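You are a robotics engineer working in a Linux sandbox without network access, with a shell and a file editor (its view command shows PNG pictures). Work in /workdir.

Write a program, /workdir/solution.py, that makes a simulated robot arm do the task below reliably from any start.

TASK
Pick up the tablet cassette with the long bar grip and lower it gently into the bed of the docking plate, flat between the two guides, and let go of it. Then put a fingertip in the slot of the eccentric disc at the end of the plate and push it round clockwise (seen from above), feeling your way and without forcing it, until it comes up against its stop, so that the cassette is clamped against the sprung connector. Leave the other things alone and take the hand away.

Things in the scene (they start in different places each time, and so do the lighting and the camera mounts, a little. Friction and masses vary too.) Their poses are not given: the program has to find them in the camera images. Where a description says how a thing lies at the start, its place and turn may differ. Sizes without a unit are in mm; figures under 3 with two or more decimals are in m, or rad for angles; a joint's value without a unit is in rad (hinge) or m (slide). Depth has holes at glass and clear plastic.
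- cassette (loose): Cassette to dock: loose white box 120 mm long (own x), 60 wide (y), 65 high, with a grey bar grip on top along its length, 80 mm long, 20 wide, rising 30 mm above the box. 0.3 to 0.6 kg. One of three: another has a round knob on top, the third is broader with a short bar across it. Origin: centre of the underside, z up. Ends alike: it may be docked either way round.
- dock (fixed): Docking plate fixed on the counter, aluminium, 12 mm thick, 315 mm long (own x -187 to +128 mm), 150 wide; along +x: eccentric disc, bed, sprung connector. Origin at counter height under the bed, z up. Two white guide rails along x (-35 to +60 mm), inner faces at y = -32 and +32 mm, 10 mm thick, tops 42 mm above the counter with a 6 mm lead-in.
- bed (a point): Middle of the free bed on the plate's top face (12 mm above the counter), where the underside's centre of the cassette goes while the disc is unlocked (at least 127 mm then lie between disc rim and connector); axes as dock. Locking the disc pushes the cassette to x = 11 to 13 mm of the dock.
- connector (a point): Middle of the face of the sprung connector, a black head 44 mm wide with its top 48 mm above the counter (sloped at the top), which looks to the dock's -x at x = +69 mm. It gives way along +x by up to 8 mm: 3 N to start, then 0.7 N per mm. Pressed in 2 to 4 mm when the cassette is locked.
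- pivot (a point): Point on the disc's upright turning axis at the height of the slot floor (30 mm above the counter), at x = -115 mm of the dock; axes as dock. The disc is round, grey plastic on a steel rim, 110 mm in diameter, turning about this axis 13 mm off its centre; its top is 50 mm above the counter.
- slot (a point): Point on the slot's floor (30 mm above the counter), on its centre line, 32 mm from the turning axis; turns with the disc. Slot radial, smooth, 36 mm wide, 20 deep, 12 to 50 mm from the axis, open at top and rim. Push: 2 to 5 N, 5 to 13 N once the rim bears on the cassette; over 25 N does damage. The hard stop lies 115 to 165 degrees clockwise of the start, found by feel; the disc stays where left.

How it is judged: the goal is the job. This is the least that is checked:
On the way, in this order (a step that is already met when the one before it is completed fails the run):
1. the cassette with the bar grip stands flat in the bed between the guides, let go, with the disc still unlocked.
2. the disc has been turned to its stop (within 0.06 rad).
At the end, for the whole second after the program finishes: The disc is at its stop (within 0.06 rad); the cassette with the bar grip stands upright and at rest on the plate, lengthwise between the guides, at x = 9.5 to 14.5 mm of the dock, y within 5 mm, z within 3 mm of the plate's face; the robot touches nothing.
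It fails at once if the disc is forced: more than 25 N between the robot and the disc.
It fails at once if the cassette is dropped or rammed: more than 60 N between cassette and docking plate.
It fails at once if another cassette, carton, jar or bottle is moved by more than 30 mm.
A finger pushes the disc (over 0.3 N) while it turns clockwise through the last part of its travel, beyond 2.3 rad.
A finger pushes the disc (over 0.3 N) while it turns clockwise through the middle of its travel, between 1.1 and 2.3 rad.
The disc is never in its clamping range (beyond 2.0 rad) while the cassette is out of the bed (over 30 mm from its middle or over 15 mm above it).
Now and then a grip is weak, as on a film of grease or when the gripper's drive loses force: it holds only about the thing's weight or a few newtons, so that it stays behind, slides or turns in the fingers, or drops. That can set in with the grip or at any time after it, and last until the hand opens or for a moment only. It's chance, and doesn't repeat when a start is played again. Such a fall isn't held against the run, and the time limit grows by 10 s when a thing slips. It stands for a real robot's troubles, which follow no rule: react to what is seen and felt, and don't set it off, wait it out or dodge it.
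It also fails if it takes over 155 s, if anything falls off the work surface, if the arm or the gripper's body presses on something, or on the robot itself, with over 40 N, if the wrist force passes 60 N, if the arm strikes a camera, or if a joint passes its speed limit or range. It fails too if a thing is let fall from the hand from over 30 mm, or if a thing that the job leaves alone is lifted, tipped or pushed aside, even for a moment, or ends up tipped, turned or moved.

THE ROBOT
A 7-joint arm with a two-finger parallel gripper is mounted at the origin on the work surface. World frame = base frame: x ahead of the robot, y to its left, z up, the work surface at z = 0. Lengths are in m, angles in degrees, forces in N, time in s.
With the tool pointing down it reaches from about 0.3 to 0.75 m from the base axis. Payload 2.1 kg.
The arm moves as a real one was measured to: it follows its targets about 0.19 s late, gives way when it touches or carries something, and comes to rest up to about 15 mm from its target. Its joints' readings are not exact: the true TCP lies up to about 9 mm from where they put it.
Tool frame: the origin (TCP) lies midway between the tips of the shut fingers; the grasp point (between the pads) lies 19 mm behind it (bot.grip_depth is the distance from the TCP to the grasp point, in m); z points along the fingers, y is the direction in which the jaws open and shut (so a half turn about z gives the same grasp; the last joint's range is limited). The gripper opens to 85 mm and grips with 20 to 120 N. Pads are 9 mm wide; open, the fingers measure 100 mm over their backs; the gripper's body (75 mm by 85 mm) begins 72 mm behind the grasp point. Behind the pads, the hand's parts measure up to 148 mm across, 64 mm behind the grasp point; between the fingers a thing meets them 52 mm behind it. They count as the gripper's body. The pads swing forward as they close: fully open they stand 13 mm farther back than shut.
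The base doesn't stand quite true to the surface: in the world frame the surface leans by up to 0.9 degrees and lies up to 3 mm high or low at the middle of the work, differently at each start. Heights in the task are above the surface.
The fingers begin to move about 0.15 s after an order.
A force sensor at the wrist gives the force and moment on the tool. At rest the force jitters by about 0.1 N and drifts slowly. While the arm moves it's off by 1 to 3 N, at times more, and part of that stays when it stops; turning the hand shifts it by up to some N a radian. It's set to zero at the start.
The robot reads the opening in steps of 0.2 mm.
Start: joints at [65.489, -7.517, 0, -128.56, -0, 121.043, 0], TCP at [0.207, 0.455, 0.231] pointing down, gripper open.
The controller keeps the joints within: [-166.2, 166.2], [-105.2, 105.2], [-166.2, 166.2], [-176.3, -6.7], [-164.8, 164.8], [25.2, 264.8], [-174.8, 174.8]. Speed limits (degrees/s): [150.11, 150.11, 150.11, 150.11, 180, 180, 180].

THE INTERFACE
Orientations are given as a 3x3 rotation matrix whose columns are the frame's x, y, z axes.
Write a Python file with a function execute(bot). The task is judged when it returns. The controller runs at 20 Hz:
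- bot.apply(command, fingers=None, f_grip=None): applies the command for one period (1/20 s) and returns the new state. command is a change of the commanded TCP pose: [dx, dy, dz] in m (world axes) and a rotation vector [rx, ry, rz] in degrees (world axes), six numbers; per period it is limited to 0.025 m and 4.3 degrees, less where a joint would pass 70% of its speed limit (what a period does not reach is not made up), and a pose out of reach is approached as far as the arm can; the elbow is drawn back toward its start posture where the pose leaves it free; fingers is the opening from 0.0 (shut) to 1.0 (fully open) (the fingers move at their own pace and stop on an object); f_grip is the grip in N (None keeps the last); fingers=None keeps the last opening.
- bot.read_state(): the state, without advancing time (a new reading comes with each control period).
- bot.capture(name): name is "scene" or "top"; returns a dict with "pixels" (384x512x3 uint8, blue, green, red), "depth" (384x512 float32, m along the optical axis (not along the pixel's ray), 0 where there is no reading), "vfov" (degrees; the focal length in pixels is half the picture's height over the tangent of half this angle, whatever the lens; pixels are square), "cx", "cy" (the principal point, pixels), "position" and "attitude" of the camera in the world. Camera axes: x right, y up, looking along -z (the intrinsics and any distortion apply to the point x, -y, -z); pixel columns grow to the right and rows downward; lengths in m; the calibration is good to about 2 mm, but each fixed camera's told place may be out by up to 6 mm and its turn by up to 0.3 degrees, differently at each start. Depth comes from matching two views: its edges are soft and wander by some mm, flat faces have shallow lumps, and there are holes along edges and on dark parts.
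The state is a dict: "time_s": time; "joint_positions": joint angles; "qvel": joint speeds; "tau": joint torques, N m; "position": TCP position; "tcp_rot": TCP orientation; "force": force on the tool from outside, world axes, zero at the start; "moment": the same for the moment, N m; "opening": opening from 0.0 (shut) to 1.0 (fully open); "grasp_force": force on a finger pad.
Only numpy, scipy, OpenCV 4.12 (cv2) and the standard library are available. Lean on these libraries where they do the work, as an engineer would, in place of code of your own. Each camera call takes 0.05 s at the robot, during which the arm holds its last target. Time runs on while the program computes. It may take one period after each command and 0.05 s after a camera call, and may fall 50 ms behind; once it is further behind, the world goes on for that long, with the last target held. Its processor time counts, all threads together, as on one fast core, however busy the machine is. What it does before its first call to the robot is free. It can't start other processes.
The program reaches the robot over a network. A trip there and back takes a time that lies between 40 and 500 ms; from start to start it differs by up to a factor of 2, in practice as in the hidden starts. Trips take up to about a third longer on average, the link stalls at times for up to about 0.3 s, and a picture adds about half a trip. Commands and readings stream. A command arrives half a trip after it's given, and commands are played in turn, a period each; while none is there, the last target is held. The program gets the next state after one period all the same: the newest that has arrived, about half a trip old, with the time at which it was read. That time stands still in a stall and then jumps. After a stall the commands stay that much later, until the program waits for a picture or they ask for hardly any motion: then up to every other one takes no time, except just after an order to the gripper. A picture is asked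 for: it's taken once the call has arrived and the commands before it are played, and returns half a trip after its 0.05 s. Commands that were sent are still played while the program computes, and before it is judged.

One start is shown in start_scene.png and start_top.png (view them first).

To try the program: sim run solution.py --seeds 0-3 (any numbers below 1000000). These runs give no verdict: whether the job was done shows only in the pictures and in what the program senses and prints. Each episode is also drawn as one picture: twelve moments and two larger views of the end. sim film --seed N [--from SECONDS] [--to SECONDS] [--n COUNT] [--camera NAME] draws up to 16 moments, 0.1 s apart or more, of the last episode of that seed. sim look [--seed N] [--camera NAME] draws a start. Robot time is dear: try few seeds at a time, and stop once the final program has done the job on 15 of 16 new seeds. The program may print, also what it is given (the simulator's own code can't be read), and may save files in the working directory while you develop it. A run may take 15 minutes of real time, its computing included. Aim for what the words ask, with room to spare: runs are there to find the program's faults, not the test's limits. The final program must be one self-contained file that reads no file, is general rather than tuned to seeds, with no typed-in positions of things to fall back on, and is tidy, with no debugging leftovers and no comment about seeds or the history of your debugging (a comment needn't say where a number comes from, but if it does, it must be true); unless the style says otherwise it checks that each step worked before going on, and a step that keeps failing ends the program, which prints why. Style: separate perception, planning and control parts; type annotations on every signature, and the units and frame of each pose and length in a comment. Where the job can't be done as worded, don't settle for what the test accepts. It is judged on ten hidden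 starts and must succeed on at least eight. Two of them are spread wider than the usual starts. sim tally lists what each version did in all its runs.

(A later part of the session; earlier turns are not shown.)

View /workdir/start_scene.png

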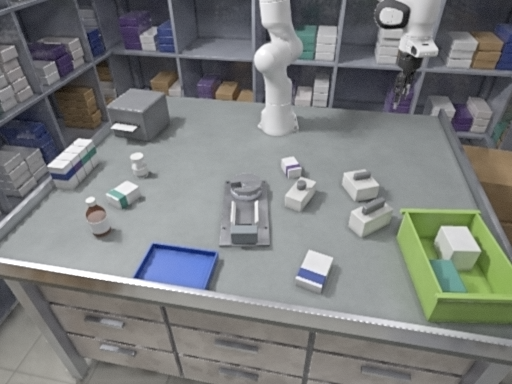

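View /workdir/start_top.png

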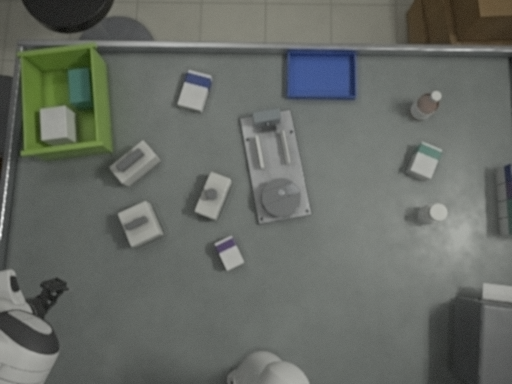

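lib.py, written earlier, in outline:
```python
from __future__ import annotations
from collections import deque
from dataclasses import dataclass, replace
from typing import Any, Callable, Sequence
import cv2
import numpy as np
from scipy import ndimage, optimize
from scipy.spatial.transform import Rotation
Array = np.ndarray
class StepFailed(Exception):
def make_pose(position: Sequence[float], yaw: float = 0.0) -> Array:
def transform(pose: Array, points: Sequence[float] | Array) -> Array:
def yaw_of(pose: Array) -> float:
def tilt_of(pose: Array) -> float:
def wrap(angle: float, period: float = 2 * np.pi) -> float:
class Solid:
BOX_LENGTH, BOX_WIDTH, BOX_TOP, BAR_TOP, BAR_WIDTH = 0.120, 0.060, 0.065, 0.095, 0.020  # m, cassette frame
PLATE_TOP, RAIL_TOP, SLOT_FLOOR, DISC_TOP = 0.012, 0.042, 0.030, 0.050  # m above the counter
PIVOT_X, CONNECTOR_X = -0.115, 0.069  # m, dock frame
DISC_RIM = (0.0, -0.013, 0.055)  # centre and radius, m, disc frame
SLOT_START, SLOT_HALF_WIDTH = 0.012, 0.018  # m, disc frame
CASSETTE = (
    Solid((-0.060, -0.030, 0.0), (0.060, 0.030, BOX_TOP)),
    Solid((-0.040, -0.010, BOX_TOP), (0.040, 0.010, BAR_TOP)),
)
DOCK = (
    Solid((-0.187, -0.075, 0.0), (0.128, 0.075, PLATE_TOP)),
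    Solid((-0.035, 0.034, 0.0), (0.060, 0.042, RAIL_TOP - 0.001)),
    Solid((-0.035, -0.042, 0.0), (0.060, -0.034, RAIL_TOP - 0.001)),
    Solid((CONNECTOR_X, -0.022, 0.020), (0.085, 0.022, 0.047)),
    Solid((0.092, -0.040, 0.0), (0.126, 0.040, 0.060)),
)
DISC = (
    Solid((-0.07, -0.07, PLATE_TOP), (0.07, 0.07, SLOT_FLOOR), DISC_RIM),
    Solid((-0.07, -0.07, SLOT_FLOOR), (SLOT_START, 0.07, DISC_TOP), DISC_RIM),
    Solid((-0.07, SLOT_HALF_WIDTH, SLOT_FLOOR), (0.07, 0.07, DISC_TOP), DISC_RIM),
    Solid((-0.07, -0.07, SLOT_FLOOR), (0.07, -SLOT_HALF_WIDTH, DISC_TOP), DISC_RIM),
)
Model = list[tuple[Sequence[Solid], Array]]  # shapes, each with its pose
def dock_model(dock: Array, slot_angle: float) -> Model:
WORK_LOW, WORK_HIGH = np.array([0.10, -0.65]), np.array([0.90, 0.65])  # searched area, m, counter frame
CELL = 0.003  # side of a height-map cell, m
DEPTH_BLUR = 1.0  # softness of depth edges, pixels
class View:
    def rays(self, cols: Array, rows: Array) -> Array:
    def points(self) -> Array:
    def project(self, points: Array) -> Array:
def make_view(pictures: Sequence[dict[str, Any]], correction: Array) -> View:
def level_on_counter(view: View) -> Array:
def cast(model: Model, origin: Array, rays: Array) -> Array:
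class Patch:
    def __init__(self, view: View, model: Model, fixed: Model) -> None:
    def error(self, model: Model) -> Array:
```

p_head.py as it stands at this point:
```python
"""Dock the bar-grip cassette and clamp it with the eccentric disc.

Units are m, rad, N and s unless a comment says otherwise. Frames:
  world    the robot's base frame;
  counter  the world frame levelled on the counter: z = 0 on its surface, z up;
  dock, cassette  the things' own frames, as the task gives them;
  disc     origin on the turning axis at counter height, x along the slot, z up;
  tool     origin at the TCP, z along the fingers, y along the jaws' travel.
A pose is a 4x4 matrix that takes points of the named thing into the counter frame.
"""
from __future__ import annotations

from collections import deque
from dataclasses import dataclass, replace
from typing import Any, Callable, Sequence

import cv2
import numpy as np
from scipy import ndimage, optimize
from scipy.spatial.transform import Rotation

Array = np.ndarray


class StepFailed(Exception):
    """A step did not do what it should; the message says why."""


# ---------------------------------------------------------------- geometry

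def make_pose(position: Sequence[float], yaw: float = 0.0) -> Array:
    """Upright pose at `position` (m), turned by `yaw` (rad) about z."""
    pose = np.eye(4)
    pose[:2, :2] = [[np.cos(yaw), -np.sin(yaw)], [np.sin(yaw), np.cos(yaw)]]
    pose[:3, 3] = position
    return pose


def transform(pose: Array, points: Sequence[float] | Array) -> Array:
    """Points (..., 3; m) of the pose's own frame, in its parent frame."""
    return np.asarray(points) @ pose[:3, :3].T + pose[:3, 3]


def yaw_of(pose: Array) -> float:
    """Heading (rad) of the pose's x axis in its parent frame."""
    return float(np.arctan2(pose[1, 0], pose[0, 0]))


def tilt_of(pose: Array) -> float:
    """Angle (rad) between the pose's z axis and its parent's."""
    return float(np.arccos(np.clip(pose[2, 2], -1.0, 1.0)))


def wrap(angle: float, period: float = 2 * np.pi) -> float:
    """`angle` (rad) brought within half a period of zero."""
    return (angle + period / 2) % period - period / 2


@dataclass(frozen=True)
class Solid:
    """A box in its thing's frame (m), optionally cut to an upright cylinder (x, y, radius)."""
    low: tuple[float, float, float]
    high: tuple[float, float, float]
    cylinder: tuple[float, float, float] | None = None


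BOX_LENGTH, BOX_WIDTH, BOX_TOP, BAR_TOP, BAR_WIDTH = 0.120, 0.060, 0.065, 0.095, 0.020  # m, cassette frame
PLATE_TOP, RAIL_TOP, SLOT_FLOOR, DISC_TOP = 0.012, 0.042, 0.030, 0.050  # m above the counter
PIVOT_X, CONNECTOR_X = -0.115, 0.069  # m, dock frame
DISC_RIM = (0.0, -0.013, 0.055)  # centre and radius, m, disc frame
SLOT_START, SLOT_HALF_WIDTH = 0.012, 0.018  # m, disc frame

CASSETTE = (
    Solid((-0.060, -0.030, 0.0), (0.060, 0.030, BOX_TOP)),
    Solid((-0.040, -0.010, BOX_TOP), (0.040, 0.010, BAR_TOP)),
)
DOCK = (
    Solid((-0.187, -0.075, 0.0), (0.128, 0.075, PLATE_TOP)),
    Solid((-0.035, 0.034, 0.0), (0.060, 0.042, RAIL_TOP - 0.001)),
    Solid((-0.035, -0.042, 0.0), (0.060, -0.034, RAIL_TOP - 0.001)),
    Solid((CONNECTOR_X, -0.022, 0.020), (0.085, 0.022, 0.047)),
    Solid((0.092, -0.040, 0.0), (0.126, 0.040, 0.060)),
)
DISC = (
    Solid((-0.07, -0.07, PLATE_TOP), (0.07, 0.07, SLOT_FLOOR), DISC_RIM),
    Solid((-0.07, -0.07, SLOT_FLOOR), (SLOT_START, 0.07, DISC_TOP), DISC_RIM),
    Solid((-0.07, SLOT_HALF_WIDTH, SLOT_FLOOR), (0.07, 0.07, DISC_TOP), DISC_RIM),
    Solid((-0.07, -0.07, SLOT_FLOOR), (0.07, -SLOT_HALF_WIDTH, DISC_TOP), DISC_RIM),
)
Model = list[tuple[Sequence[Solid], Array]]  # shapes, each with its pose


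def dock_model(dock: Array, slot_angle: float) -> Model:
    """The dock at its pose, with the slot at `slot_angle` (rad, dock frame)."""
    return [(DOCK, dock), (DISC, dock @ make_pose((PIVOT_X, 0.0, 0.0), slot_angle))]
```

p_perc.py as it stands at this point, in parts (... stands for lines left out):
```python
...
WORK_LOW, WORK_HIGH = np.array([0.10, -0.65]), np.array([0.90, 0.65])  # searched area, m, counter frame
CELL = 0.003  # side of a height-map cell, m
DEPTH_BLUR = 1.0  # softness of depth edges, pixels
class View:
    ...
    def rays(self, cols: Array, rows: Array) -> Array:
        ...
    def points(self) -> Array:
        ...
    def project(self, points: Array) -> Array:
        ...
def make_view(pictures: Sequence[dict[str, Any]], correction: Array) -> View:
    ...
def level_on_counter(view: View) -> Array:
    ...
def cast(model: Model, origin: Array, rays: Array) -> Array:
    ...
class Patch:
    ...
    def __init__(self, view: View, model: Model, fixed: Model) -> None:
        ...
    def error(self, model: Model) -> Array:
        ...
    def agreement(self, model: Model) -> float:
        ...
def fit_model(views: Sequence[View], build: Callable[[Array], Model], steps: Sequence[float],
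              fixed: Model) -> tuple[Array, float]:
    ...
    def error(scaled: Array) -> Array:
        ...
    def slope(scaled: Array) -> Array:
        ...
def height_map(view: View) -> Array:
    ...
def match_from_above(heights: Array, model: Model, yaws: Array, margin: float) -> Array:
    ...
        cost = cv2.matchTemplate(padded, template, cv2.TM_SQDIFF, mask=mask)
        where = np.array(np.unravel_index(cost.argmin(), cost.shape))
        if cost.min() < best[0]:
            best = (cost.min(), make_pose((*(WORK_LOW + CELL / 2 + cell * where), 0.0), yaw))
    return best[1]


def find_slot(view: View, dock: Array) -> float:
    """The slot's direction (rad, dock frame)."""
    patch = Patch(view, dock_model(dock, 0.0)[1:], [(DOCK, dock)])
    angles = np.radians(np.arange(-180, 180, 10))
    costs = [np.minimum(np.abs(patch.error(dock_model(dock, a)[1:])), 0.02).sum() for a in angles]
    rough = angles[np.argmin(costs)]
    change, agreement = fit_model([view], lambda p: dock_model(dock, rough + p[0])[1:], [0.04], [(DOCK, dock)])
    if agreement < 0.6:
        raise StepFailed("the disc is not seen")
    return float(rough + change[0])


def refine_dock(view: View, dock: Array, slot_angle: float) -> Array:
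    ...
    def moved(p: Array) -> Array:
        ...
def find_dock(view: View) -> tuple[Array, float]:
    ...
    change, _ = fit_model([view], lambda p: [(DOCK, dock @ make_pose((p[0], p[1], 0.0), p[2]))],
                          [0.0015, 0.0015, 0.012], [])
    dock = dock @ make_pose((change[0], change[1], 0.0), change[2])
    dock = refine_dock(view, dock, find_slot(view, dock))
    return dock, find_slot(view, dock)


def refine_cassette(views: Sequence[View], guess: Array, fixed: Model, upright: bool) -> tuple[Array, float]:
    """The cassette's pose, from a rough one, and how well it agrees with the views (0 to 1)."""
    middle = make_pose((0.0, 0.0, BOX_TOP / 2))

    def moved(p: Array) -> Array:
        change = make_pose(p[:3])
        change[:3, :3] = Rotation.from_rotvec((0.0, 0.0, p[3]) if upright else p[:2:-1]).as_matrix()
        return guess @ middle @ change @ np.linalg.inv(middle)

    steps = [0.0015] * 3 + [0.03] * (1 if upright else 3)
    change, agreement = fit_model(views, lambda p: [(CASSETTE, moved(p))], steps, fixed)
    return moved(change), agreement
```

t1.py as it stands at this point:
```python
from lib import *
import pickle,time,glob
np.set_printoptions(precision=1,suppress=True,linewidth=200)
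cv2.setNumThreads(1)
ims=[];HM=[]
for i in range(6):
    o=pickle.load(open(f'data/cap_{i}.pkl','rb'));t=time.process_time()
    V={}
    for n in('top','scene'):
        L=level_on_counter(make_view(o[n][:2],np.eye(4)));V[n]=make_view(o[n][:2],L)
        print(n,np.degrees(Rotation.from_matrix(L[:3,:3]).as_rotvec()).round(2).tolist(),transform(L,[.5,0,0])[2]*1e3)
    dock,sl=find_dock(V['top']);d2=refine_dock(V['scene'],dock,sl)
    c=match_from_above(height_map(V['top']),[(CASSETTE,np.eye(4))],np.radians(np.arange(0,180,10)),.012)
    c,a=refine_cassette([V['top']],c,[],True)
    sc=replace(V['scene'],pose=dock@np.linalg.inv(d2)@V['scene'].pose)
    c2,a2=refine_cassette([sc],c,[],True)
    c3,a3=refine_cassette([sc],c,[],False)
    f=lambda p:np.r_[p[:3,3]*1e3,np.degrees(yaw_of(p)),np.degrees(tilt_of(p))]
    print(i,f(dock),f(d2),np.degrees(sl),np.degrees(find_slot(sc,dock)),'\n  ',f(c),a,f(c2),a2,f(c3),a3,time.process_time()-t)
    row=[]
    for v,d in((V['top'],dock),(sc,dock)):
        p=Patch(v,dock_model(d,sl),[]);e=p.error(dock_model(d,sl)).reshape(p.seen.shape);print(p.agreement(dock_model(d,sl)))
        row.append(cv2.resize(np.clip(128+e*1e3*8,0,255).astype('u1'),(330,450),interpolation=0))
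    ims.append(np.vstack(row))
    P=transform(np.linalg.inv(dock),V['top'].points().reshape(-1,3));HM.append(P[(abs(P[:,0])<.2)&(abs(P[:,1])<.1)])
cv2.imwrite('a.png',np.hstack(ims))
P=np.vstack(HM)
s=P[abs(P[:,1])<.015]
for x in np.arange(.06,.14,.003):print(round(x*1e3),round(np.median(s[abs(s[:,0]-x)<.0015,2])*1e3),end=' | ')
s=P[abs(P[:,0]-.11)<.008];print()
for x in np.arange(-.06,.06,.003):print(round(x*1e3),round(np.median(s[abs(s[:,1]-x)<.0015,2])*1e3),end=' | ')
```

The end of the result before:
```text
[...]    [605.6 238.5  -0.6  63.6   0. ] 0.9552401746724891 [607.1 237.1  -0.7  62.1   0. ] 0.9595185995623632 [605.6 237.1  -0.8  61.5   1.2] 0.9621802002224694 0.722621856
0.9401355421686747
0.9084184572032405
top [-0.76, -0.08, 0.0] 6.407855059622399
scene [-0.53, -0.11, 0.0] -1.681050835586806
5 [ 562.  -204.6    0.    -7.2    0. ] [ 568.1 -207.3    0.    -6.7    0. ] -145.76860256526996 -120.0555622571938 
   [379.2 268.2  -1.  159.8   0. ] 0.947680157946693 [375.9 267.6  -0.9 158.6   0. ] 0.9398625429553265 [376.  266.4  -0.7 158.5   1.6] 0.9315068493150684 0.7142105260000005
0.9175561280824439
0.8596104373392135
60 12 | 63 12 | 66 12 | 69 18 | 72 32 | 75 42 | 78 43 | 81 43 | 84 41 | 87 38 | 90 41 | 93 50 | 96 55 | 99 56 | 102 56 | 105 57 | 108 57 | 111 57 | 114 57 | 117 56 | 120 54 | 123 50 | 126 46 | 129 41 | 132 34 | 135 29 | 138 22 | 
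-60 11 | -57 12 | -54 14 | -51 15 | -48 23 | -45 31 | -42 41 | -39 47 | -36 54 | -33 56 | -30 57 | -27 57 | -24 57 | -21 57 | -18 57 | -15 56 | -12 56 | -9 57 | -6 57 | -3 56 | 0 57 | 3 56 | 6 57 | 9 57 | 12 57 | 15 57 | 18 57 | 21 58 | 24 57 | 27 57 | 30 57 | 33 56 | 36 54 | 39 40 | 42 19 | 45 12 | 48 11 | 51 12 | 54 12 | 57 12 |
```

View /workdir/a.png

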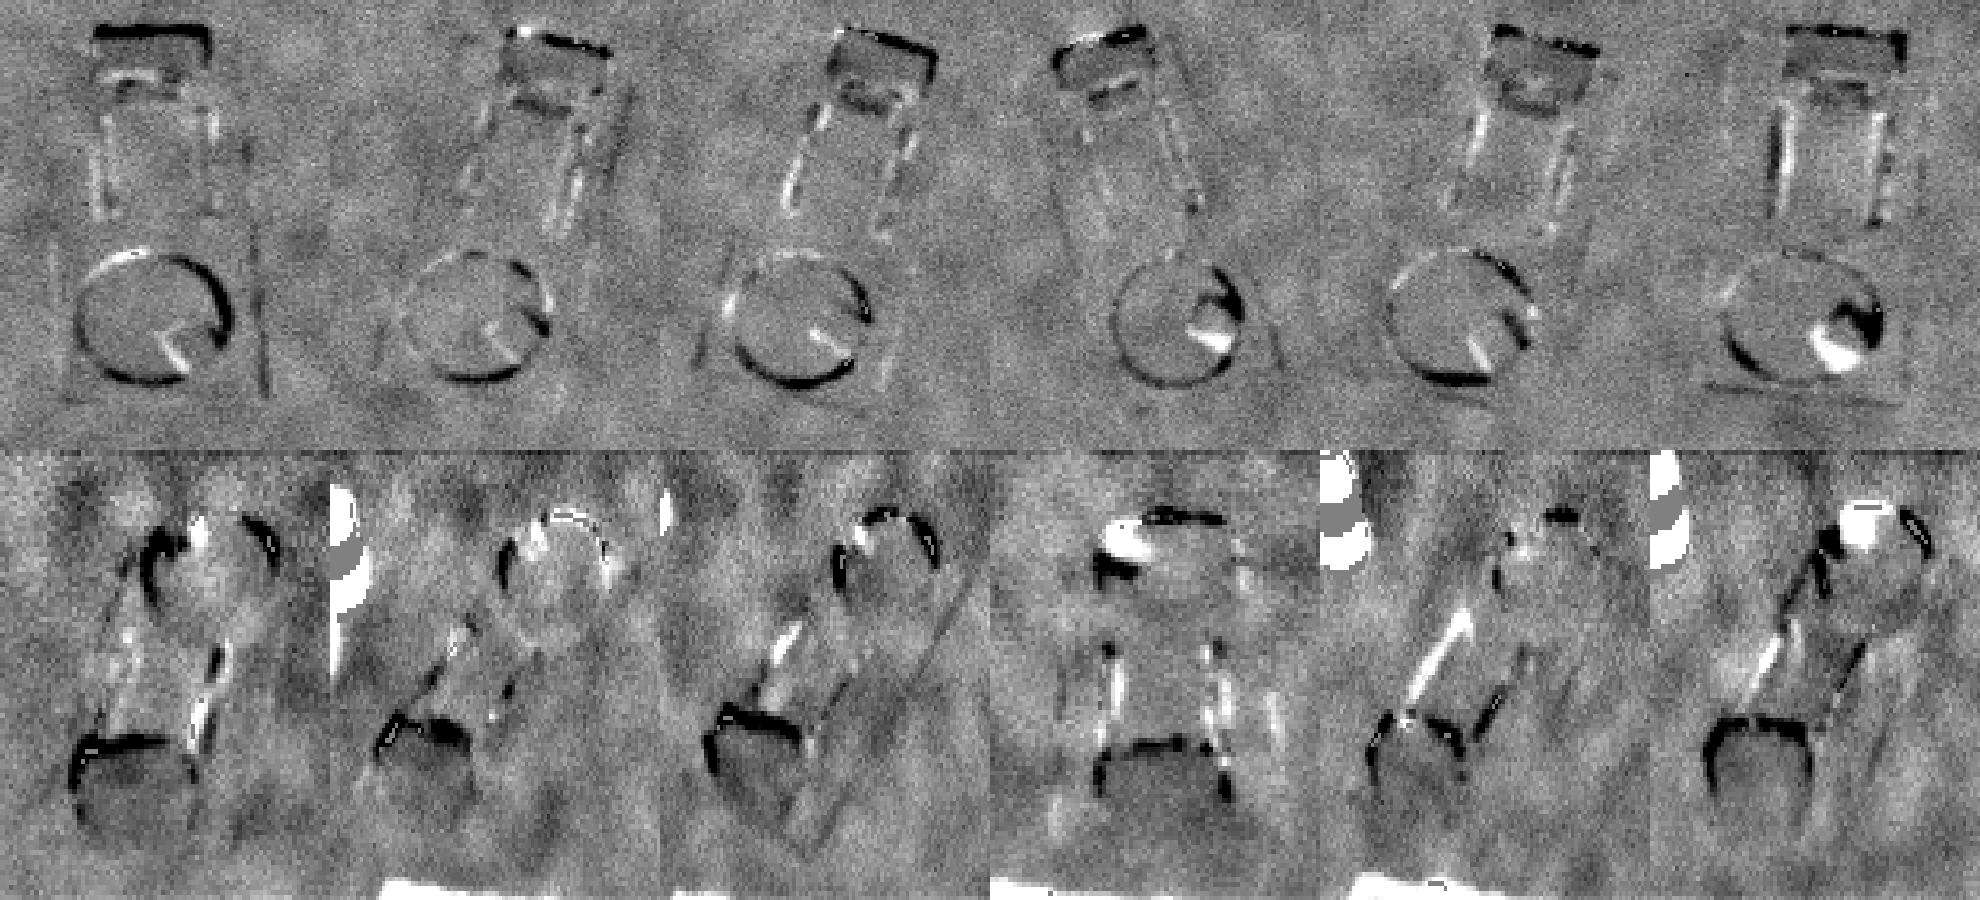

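```bash
cd /workdir; python3 - <<'E'
s=open('p_head.py').read()
a=s.index('DISC = (');
s=s[:a]+'''Model = list[tuple[Sequence[Solid], Array]]  # shapes, each with its pose


@dataclass(frozen=True)
class Dock:
    """The dock's pose, and the directions (rad, dock frame) from the pivot to the slot and to the disc's centre."""
    pose: Array
    slot: float
    lobe: float

    def disc(self) -> Model:
        """The shape of the disc."""
        rim = (ECCENTRICITY * np.cos(self.lobe - self.slot), ECCENTRICITY * np.sin(self.lobe - self.slot))
        top = (*rim, DISC_RADIUS - 0.001)
        solids = (Solid((-0.07, -0.07, PLATE_TOP), (0.07, 0.07, SLOT_FLOOR), (*rim, DISC_RADIUS)),
                  Solid((-0.07, -0.07, SLOT_FLOOR), (SLOT_START, 0.07, DISC_TOP), top),
                  Solid((-0.07, SLOT_HALF_WIDTH, SLOT_FLOOR), (0.07, 0.07, DISC_TOP), top),
                  Solid((-0.07, -0.07, SLOT_FLOOR), (0.07, -SLOT_HALF_WIDTH, DISC_TOP), top))
        return [(solids, self.pose @ make_pose((PIVOT_X, 0.0, 0.0), self.slot))]

    def model(self) -> Model:
        """The shape of the whole dock."""
        return [(PLATE, self.pose), *self.disc()]


'''
s=s.replace("DISC_RIM = (0.0, -0.013, 0.055)  # centre and radius, m, disc frame","DISC_RADIUS, ECCENTRICITY = 0.055, 0.013  # m")
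s=s.replace("DOCK = (","PLATE = (").replace("(0.092, -0.040, 0.0), (0.126, 0.040, 0.060)","(0.091, -0.040, 0.0), (0.125, 0.040, 0.057)").replace("0.022, 0.047)","0.022, 0.045)").replace("0.034, 0.0), (0.060, 0.042","0.033, 0.0), (0.060, 0.042").replace("(0.060, -0.034","(0.060, -0.033")
open('p_head.py','w').write(s)
s=open('p_perc.py').read()
a=s.index('def find_slot');b=s.index('def refine_cassette')
s=s[:a]+'''def refine_dock(view: View, rough: Dock) -> Dock:
    """The dock as this view shows it, from a rough estimate."""
    def moved(p: Array) -> Dock:
        return Dock(rough.pose @ make_pose((p[0], p[1], 0.0), p[2]), rough.slot + p[3], rough.lobe + p[4])

    change, agreement = fit_model([view], lambda p: moved(p).model(), [0.0015, 0.0015, 0.012, 0.05, 0.12], [])
    if agreement < 0.6:
        raise StepFailed("the docking plate is not seen")
    return moved(change)


def find_disc(view: View, pose: Array, others: Model) -> Dock:
    """How the disc is turned on the dock at `pose`; `others` are things that stand near it."""
    fixed = [(PLATE, pose), *others]
    patch = Patch(view, Dock(pose, 0.0, 0.0).disc(), fixed)
    angles = np.radians(np.arange(-180, 180, 12))

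    def cost(dock: Dock) -> float:
        return np.minimum(np.abs(patch.error(dock.disc())), 0.02).sum()

    rough = Dock(pose, 0.0, 0.0)
    for angle in ("lobe", "slot", "lobe", "slot"):
        rough = min((replace(rough, **{angle: a}) for a in angles), key=cost)
    change, agreement = fit_model([view], lambda p: Dock(pose, rough.slot + p[0], rough.lobe + p[1]).disc(),
                                  [0.05, 0.12], fixed)
    if agreement < 0.6:
        raise StepFailed("the disc is not seen")
    return Dock(pose, rough.slot + change[0], rough.lobe + change[1])


def find_dock(view: View) -> Dock:
    """The dock in a view from above."""
    any_disc = Solid((-0.2, -0.1, 0.0), (0.0, 0.1, DISC_TOP - 0.005), (PIVOT_X, 0.0, DISC_RADIUS))
    rough = match_from_above(height_map(view), [((*PLATE, any_disc), np.eye(4))],
                             np.radians(np.arange(-180, 180, 6)), 0.012)
    change, _ = fit_model([view], lambda p: [(PLATE, rough @ make_pose((p[0], p[1], 0.0), p[2]))],
                          [0.0015, 0.0015, 0.012], [])
    return refine_dock(view, find_disc(view, rough @ make_pose((change[0], change[1], 0.0), change[2]), []))


'''+s[b:]
open('p_perc.py','w').write(s)
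s=open('t1.py').read()
s=s.replace("dock,sl=find_dock(V['top']);d2=refine_dock(V['scene'],dock,sl)","D=find_dock(V['top']);D2=refine_dock(V['scene'],D);dock=D.pose;d2=D2.pose").replace("np.degrees(sl),np.degrees(find_slot(sc,dock))","np.degrees([D.slot,D.lobe,D2.slot,D2.lobe])").replace("dock_model(d,sl)","D.model()")
s=s[:s.index('P=np.vstack(HM)')]
open('t1.py','w').write(s)
E
cat p_head.py p_perc.py > lib.py;OMP_NUM_THREADS=1 python3 t1.py
```

View /workdir/a.png

```text
top [-0.05, 0.82, 0.0] -2.1164481211818016
scene [-0.16, 0.99, 0.0] 5.945974618677895
0 [ 560.2 -175.4    0.     3.1    0. ] [ 562.5 -171.3    0.     3.3    0. ] [-143.1  101.5 -145.1  112. ] 
   [550.  234.4  -0.4  82.3   0. ] 0.9497907949790795 [548.1 234.   -2.2  80.7   0. ] 0.9741602067183462 [544.5 233.7  -1.4  81.2   3.4] 0.9840425531914894 0.7855592699999999
0.9557019952407102
0.9005417956656346
top [-0.61, 0.3, 0.0] -2.8307314380976605
scene [-0.84, 0.18, 0.0] 6.900176171060205
1 [ 607.4 -226.7    0.   -14.3    0. ] [ 597.1 -219.8    0.   -14.     0. ] [-122.3  137.6 -120.6  143.1] 
   [619.7 346.8  -1.9 108.4   0. ] 0.9489795918367347 [622.  346.4  -1.1 111.3   0. ] 0.9611344537815126 [621.  347.4  -0.6 110.4   2.4] 0.9691489361702128 0.8996374570000001
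0.9751955733638619
0.9396363636363636
top [-0.54, -0.03, 0.0] -1.6010932583256046
scene [-0.69, -0.19, 0.0] -10.936175650886787
2 [ 585.6 -186.6    0.   -17.2    0. ] [ 579.9 -185.     0.   -16.7    0. ] [-104.7  144.6 -105.   144.6] 
   [539.2 467.8  -3.  106.6   0. ] 0.958295557570263 [544.8 465.   -1.4 106.5   0. ] 0.6477495107632094 [543.9 465.3  -0.8 105.4   1.9] 0.661432777232581 0.9220456960000001
0.9642857142857143
0.9172243747798521
top [-0.18, -0.83, 0.0] 5.719838129441085
scene [-0.06, -0.65, 0.0] 3.0610298871534605
3 [ 599.4 -114.2    0.    15.6    0. ] [ 606.6 -123.4    0.    15.3    0. ] [-119.1  125.8 -113.9  126.3] 
   [467.4  83.6  -0.2  40.2   0. ] 0.9453924914675768 [467.   82.5  -2.6  40.    0. ] 0.9377713458755427 [465.9  83.8  -1.6  39.4   2.1] 0.9662261380323054 0.8216983249999998
0.9773030707610146
0.9574538258575198
top [0.06, -0.55, 0.0] 3.3641982898155463
scene [0.2, -0.71, 0.0] -8.315042461336363
4 [ 602.8 -205.2    0.   -14.5    0. ] [ 599.4 -208.     0.   -13.9    0. ] [-132.2  124.  -136.7  121.2] 
   [605.6 238.5  -0.6  63.6   0. ] 0.9552401746724891 [608.2 237.6  -0.8  61.9   0. ] 0.96353591160221 [606.8 237.5  -0.3  63.3   1.8] 0.9685746352413019 0.8994120269999999
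0.967448902346707
0.9104688050757843
top [-0.76, -0.08, 0.0] 6.407855059622399
scene [-0.53, -0.11, 0.0] -1.681050835586806
5 [ 563.2 -204.8    0.    -7.2    0. ] [ 568.5 -207.1    0.    -6.9    0. ] [-116.8  123.  -115.6  138.8] 
   [379.2 268.2  -1.  159.8   0. ] 0.947680157946693 [375.9 267.   -1.  158.7   0. ] 0.9398625429553265 [376.1 266.6  -0.6 158.8   0.4] 0.936426116838488 0.8546316199999993
0.9727222119131564
0.9027422303473491
```

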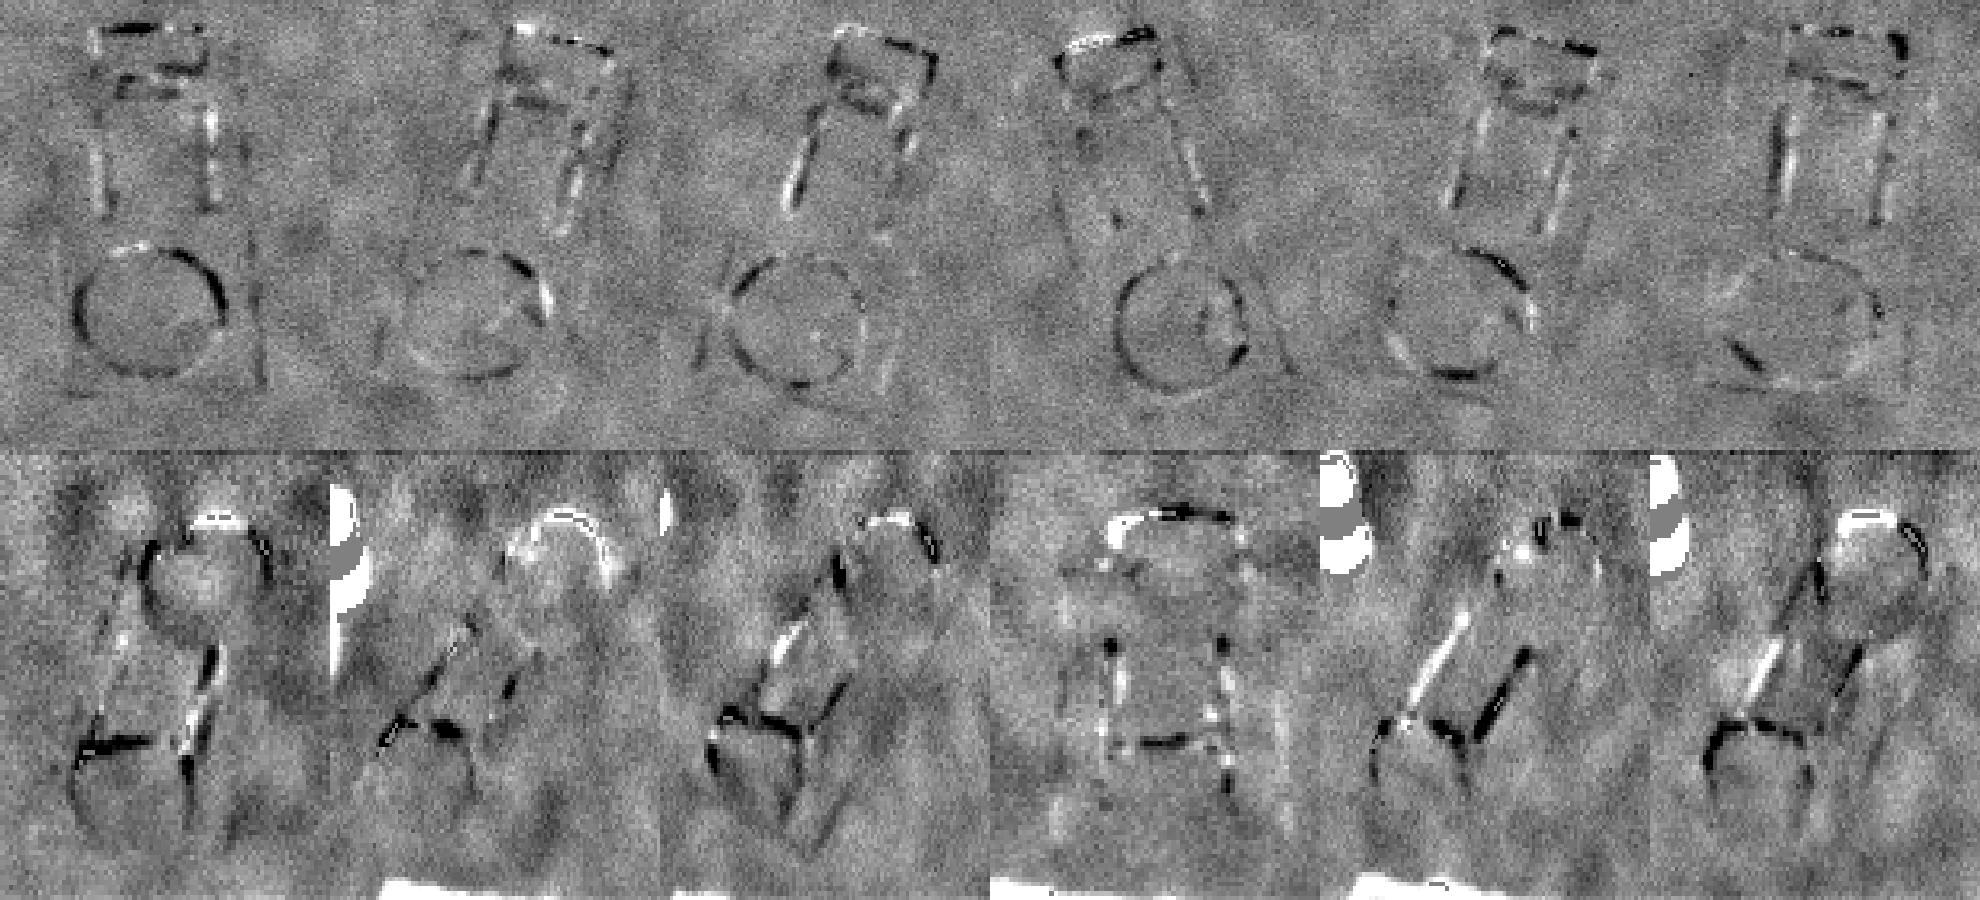

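```bash
cd /workdir; cat lib.py > e1.py; cat >> e1.py <<'E'
import pickle,os
def down(yaw):
    c,s=np.cos(yaw),np.sin(yaw);return np.array([[c,s,0],[s,-c,0],[0,0,-1.]])
def execute(bot):
    log=[];pics={}
    st=bot.read_state();cp=st['position'].copy();cR=st['tcp_rot'].copy();tag=['']
    def step(p,R,f=None):
        nonlocal cp,cR,st
        st=bot.apply(np.r_[p-cp,Rotation.from_matrix(R@cR.T).as_rotvec(degrees=True)],f,60);cp=p.copy();cR=R
        log.append(dict(st,cmd=cp.copy(),cR=cR,tag=tag[0]))
    def move(p,R,T,f=None):
        p0=cp.copy();R0=cR;rv=Rotation.from_matrix(R@R0.T).as_rotvec();n=int(T*20)
        for i in range(1,n+1):
            s=i/n;s=s**3*(10-15*s+6*s*s);step(p0+(p-p0)*s,Rotation.from_rotvec(rv*s).as_matrix()@R0,f)
    def hold(T,f=None):
        for i in range(int(T*20)):step(cp,cR,f)
    def ramp(v,T,F=99):
        f0=st['force'].copy()
        for i in range(int(T*20)):
            step(cp+np.array(v)/20,cR)
            if np.linalg.norm(st['force']-f0)>F:break
    def snap(n):pics[n]=dict(top=bot.capture('top'),scene=bot.capture('scene'),st=bot.read_state())
    snap('start')
    L=level_on_counter(make_view([pics['start']['top']],np.eye(4)));D=find_dock(make_view([pics['start']['top']],L))
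    W=np.linalg.inv(L)@D.pose;R=W[:3,:3]@down(0)
    tag[0]='go';move(transform(W,[-.115,0,.15]),R,3.5,0);hold(2)
    tag[0]='dn';move(transform(W,[-.115,0,.085]),R,1.5);hold(1.5);snap('hover')
    tag[0]='rampx';ramp([.005,0,0],3);hold(1);ramp([-.005,0,0],3);hold(1)
    tag[0]='rampy';ramp([0,.005,0],3);hold(1);ramp([0,-.005,0],3);hold(1)
    tag[0]='rot';move(cp,W[:3,:3]@down(np.pi/2),2.5);hold(1.5);snap('hover90');move(cp,R,2.5)
    tag[0]='tobed';move(transform(W,[.01,0,.085]),R,2);move(transform(W,[.01,0,.04]),R,1.5);hold(1)
    tag[0]='touchz';ramp([0,0,-.006],10,12);hold(1.5);snap('touch');ramp([0,0,.01],2.0);hold(1)
    tag[0]='touchy';ramp(W[:3,1]*.006,10,12);hold(1.5);move(cp-W[:3,1]*.03,R,1.5)
    tag[0]='touch-y';ramp(-W[:3,1]*.006,10,12);hold(1.5);move(cp+W[:3,1]*.03,R,1.5)
    tag[0]='up';move(cp+[0,0,.08],R,2);hold(1,1)
    pickle.dump((log,pics,L,D.pose),open('data/e1_%d.pkl'%len(os.listdir('data')),'wb'))
E
sim run e1.py --seeds 0; ls data
cat > plot.py <<'E'
import numpy as np,cv2
def plot(t,panels,fn,marks=(),W=1900,H=230):
    ims=[];t=np.asarray(t);X=lambda v:((v-t.min())/(t.max()-t.min())*(W-70)+60)
    for name,Y in panels:
        Y=np.asarray(Y,float).reshape(len(t),-1);im=np.full((H,W,3),255,'u1');lo,hi=np.nanmin(Y),np.nanmax(Y)+1e-9
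        yy=lambda v:H-10-(v-lo)/(hi-lo)*(H-30)
        st=10**np.floor(np.log10((hi-lo)/2));st*=2 if (hi-lo)/st>10 else 1
        for g in np.arange(np.ceil(lo/st)*st,hi,st):
            cv2.line(im,(60,int(yy(g))),(W,int(yy(g))),(220,)*3);cv2.putText(im,'%.3g'%g,(2,int(yy(g))+4),0,.4,(0,0,0))
        for g in np.arange(np.ceil(t.min()/5)*5,t.max(),5):
            cv2.line(im,(int(X(g)),0),(int(X(g)),H),(220,)*3);cv2.putText(im,'%g'%g,(int(X(g)),H-1),0,.4,(0,0,0))
        for k in range(Y.shape[1]):
            cv2.polylines(im,[np.c_[X(t),yy(Y[:,k])].astype(np.int32)],False,[(0,0,220),(0,150,0),(220,0,0),(0,0,0)][k%4],1,cv2.LINE_AA)
        for tm,s in marks:cv2.line(im,(int(X(tm)),0),(int(X(tm)),H),(200,120,200));cv2.putText(im,s,(int(X(tm))+2,24),0,.4,(150,0,150))
        cv2.putText(im,name,(62,11),0,.45,(0,0,0));ims.append(im)
    cv2.imwrite(fn,np.vstack(ims))
E
cat > t2.py <<'E'
import pickle,glob
from lib import *
from plot import *
log,pics,L,D=pickle.load(open(sorted(glob.glob('data/e1_*'))[-1],'rb'))
g=lambda k:np.array([l[k] for l in log]);t=np.arange(len(log))/20
m=[(t[i],log[i]['tag']) for i in range(len(log)) if i==0 or log[i]['tag']!=log[i-1]['tag']]
Wi=np.linalg.inv(D)@L
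re=Rotation.from_matrix(g('tcp_rot')@g('cR').transpose(0,2,1)).as_rotvec(degrees=True)
plot(t,[('pos-cmd',np.clip((g('position')-g('cmd'))*1e3,-20,20)),('pos dock',np.clip((transform(Wi,g('position'))*1e3),-130,100)),('rot err',np.clip(re,-3,3)),('F',g('force')),('M',g('moment')),('dt',np.clip(np.gradient(g('time_s')),0,.3))],'a.png',m)
ims=[]
for k in('hover','hover90','touch'):
    r=[]
    for n in('scene','top'):
        v=make_view([pics[k][n]],np.eye(4));u,w=v.project(pics[k]['st']['position']).astype(int)
        s=np.s_[w-70:w+30,u-50:u+50];z=v.points()[...,2]
        im=cv2.resize(pics[k][n]['pixels'][s],None,fx=5,fy=5,interpolation=cv2.INTER_CUBIC)
        q=(v.project(pics[k]['st']['position'])-[u-50,w-70]+.5)*5;cv2.circle(im,tuple(q.astype(int)),3,(0,0,255),-1)
        d=v.depth[s];dm=cv2.applyColorMap(np.nan_to_num(np.clip((d-np.nanmin(d))/.4*255,0,255)).astype('u1'),cv2.COLORMAP_TURBO);dm[np.isnan(d)]=0
        r+=[im,cv2.resize(dm,None,fx=5,fy=5,interpolation=0)]
    ims.append(np.hstack(r))
cv2.imwrite('b.png',np.vstack(ims))
E
python3 t2.py
```

View /workdir/a.png

View /workdir/b.png

```text
seed 0: ran (83.66 s, 0.45 s of it while the program computed)
  peaks (forces smoothed over 0.04 s; joint_speed as a share of its limit): {'wrist_N': 14.61, 'joint_speed': 0.37}
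seed 0 drawn, picture: /workdir/pics/film_7_0.png
1 run
cap_0.pkl
cap_1.pkl
cap_2.pkl
cap_3.pkl
cap_4.pkl
cap_5.pkl
e1_6.pkl
```

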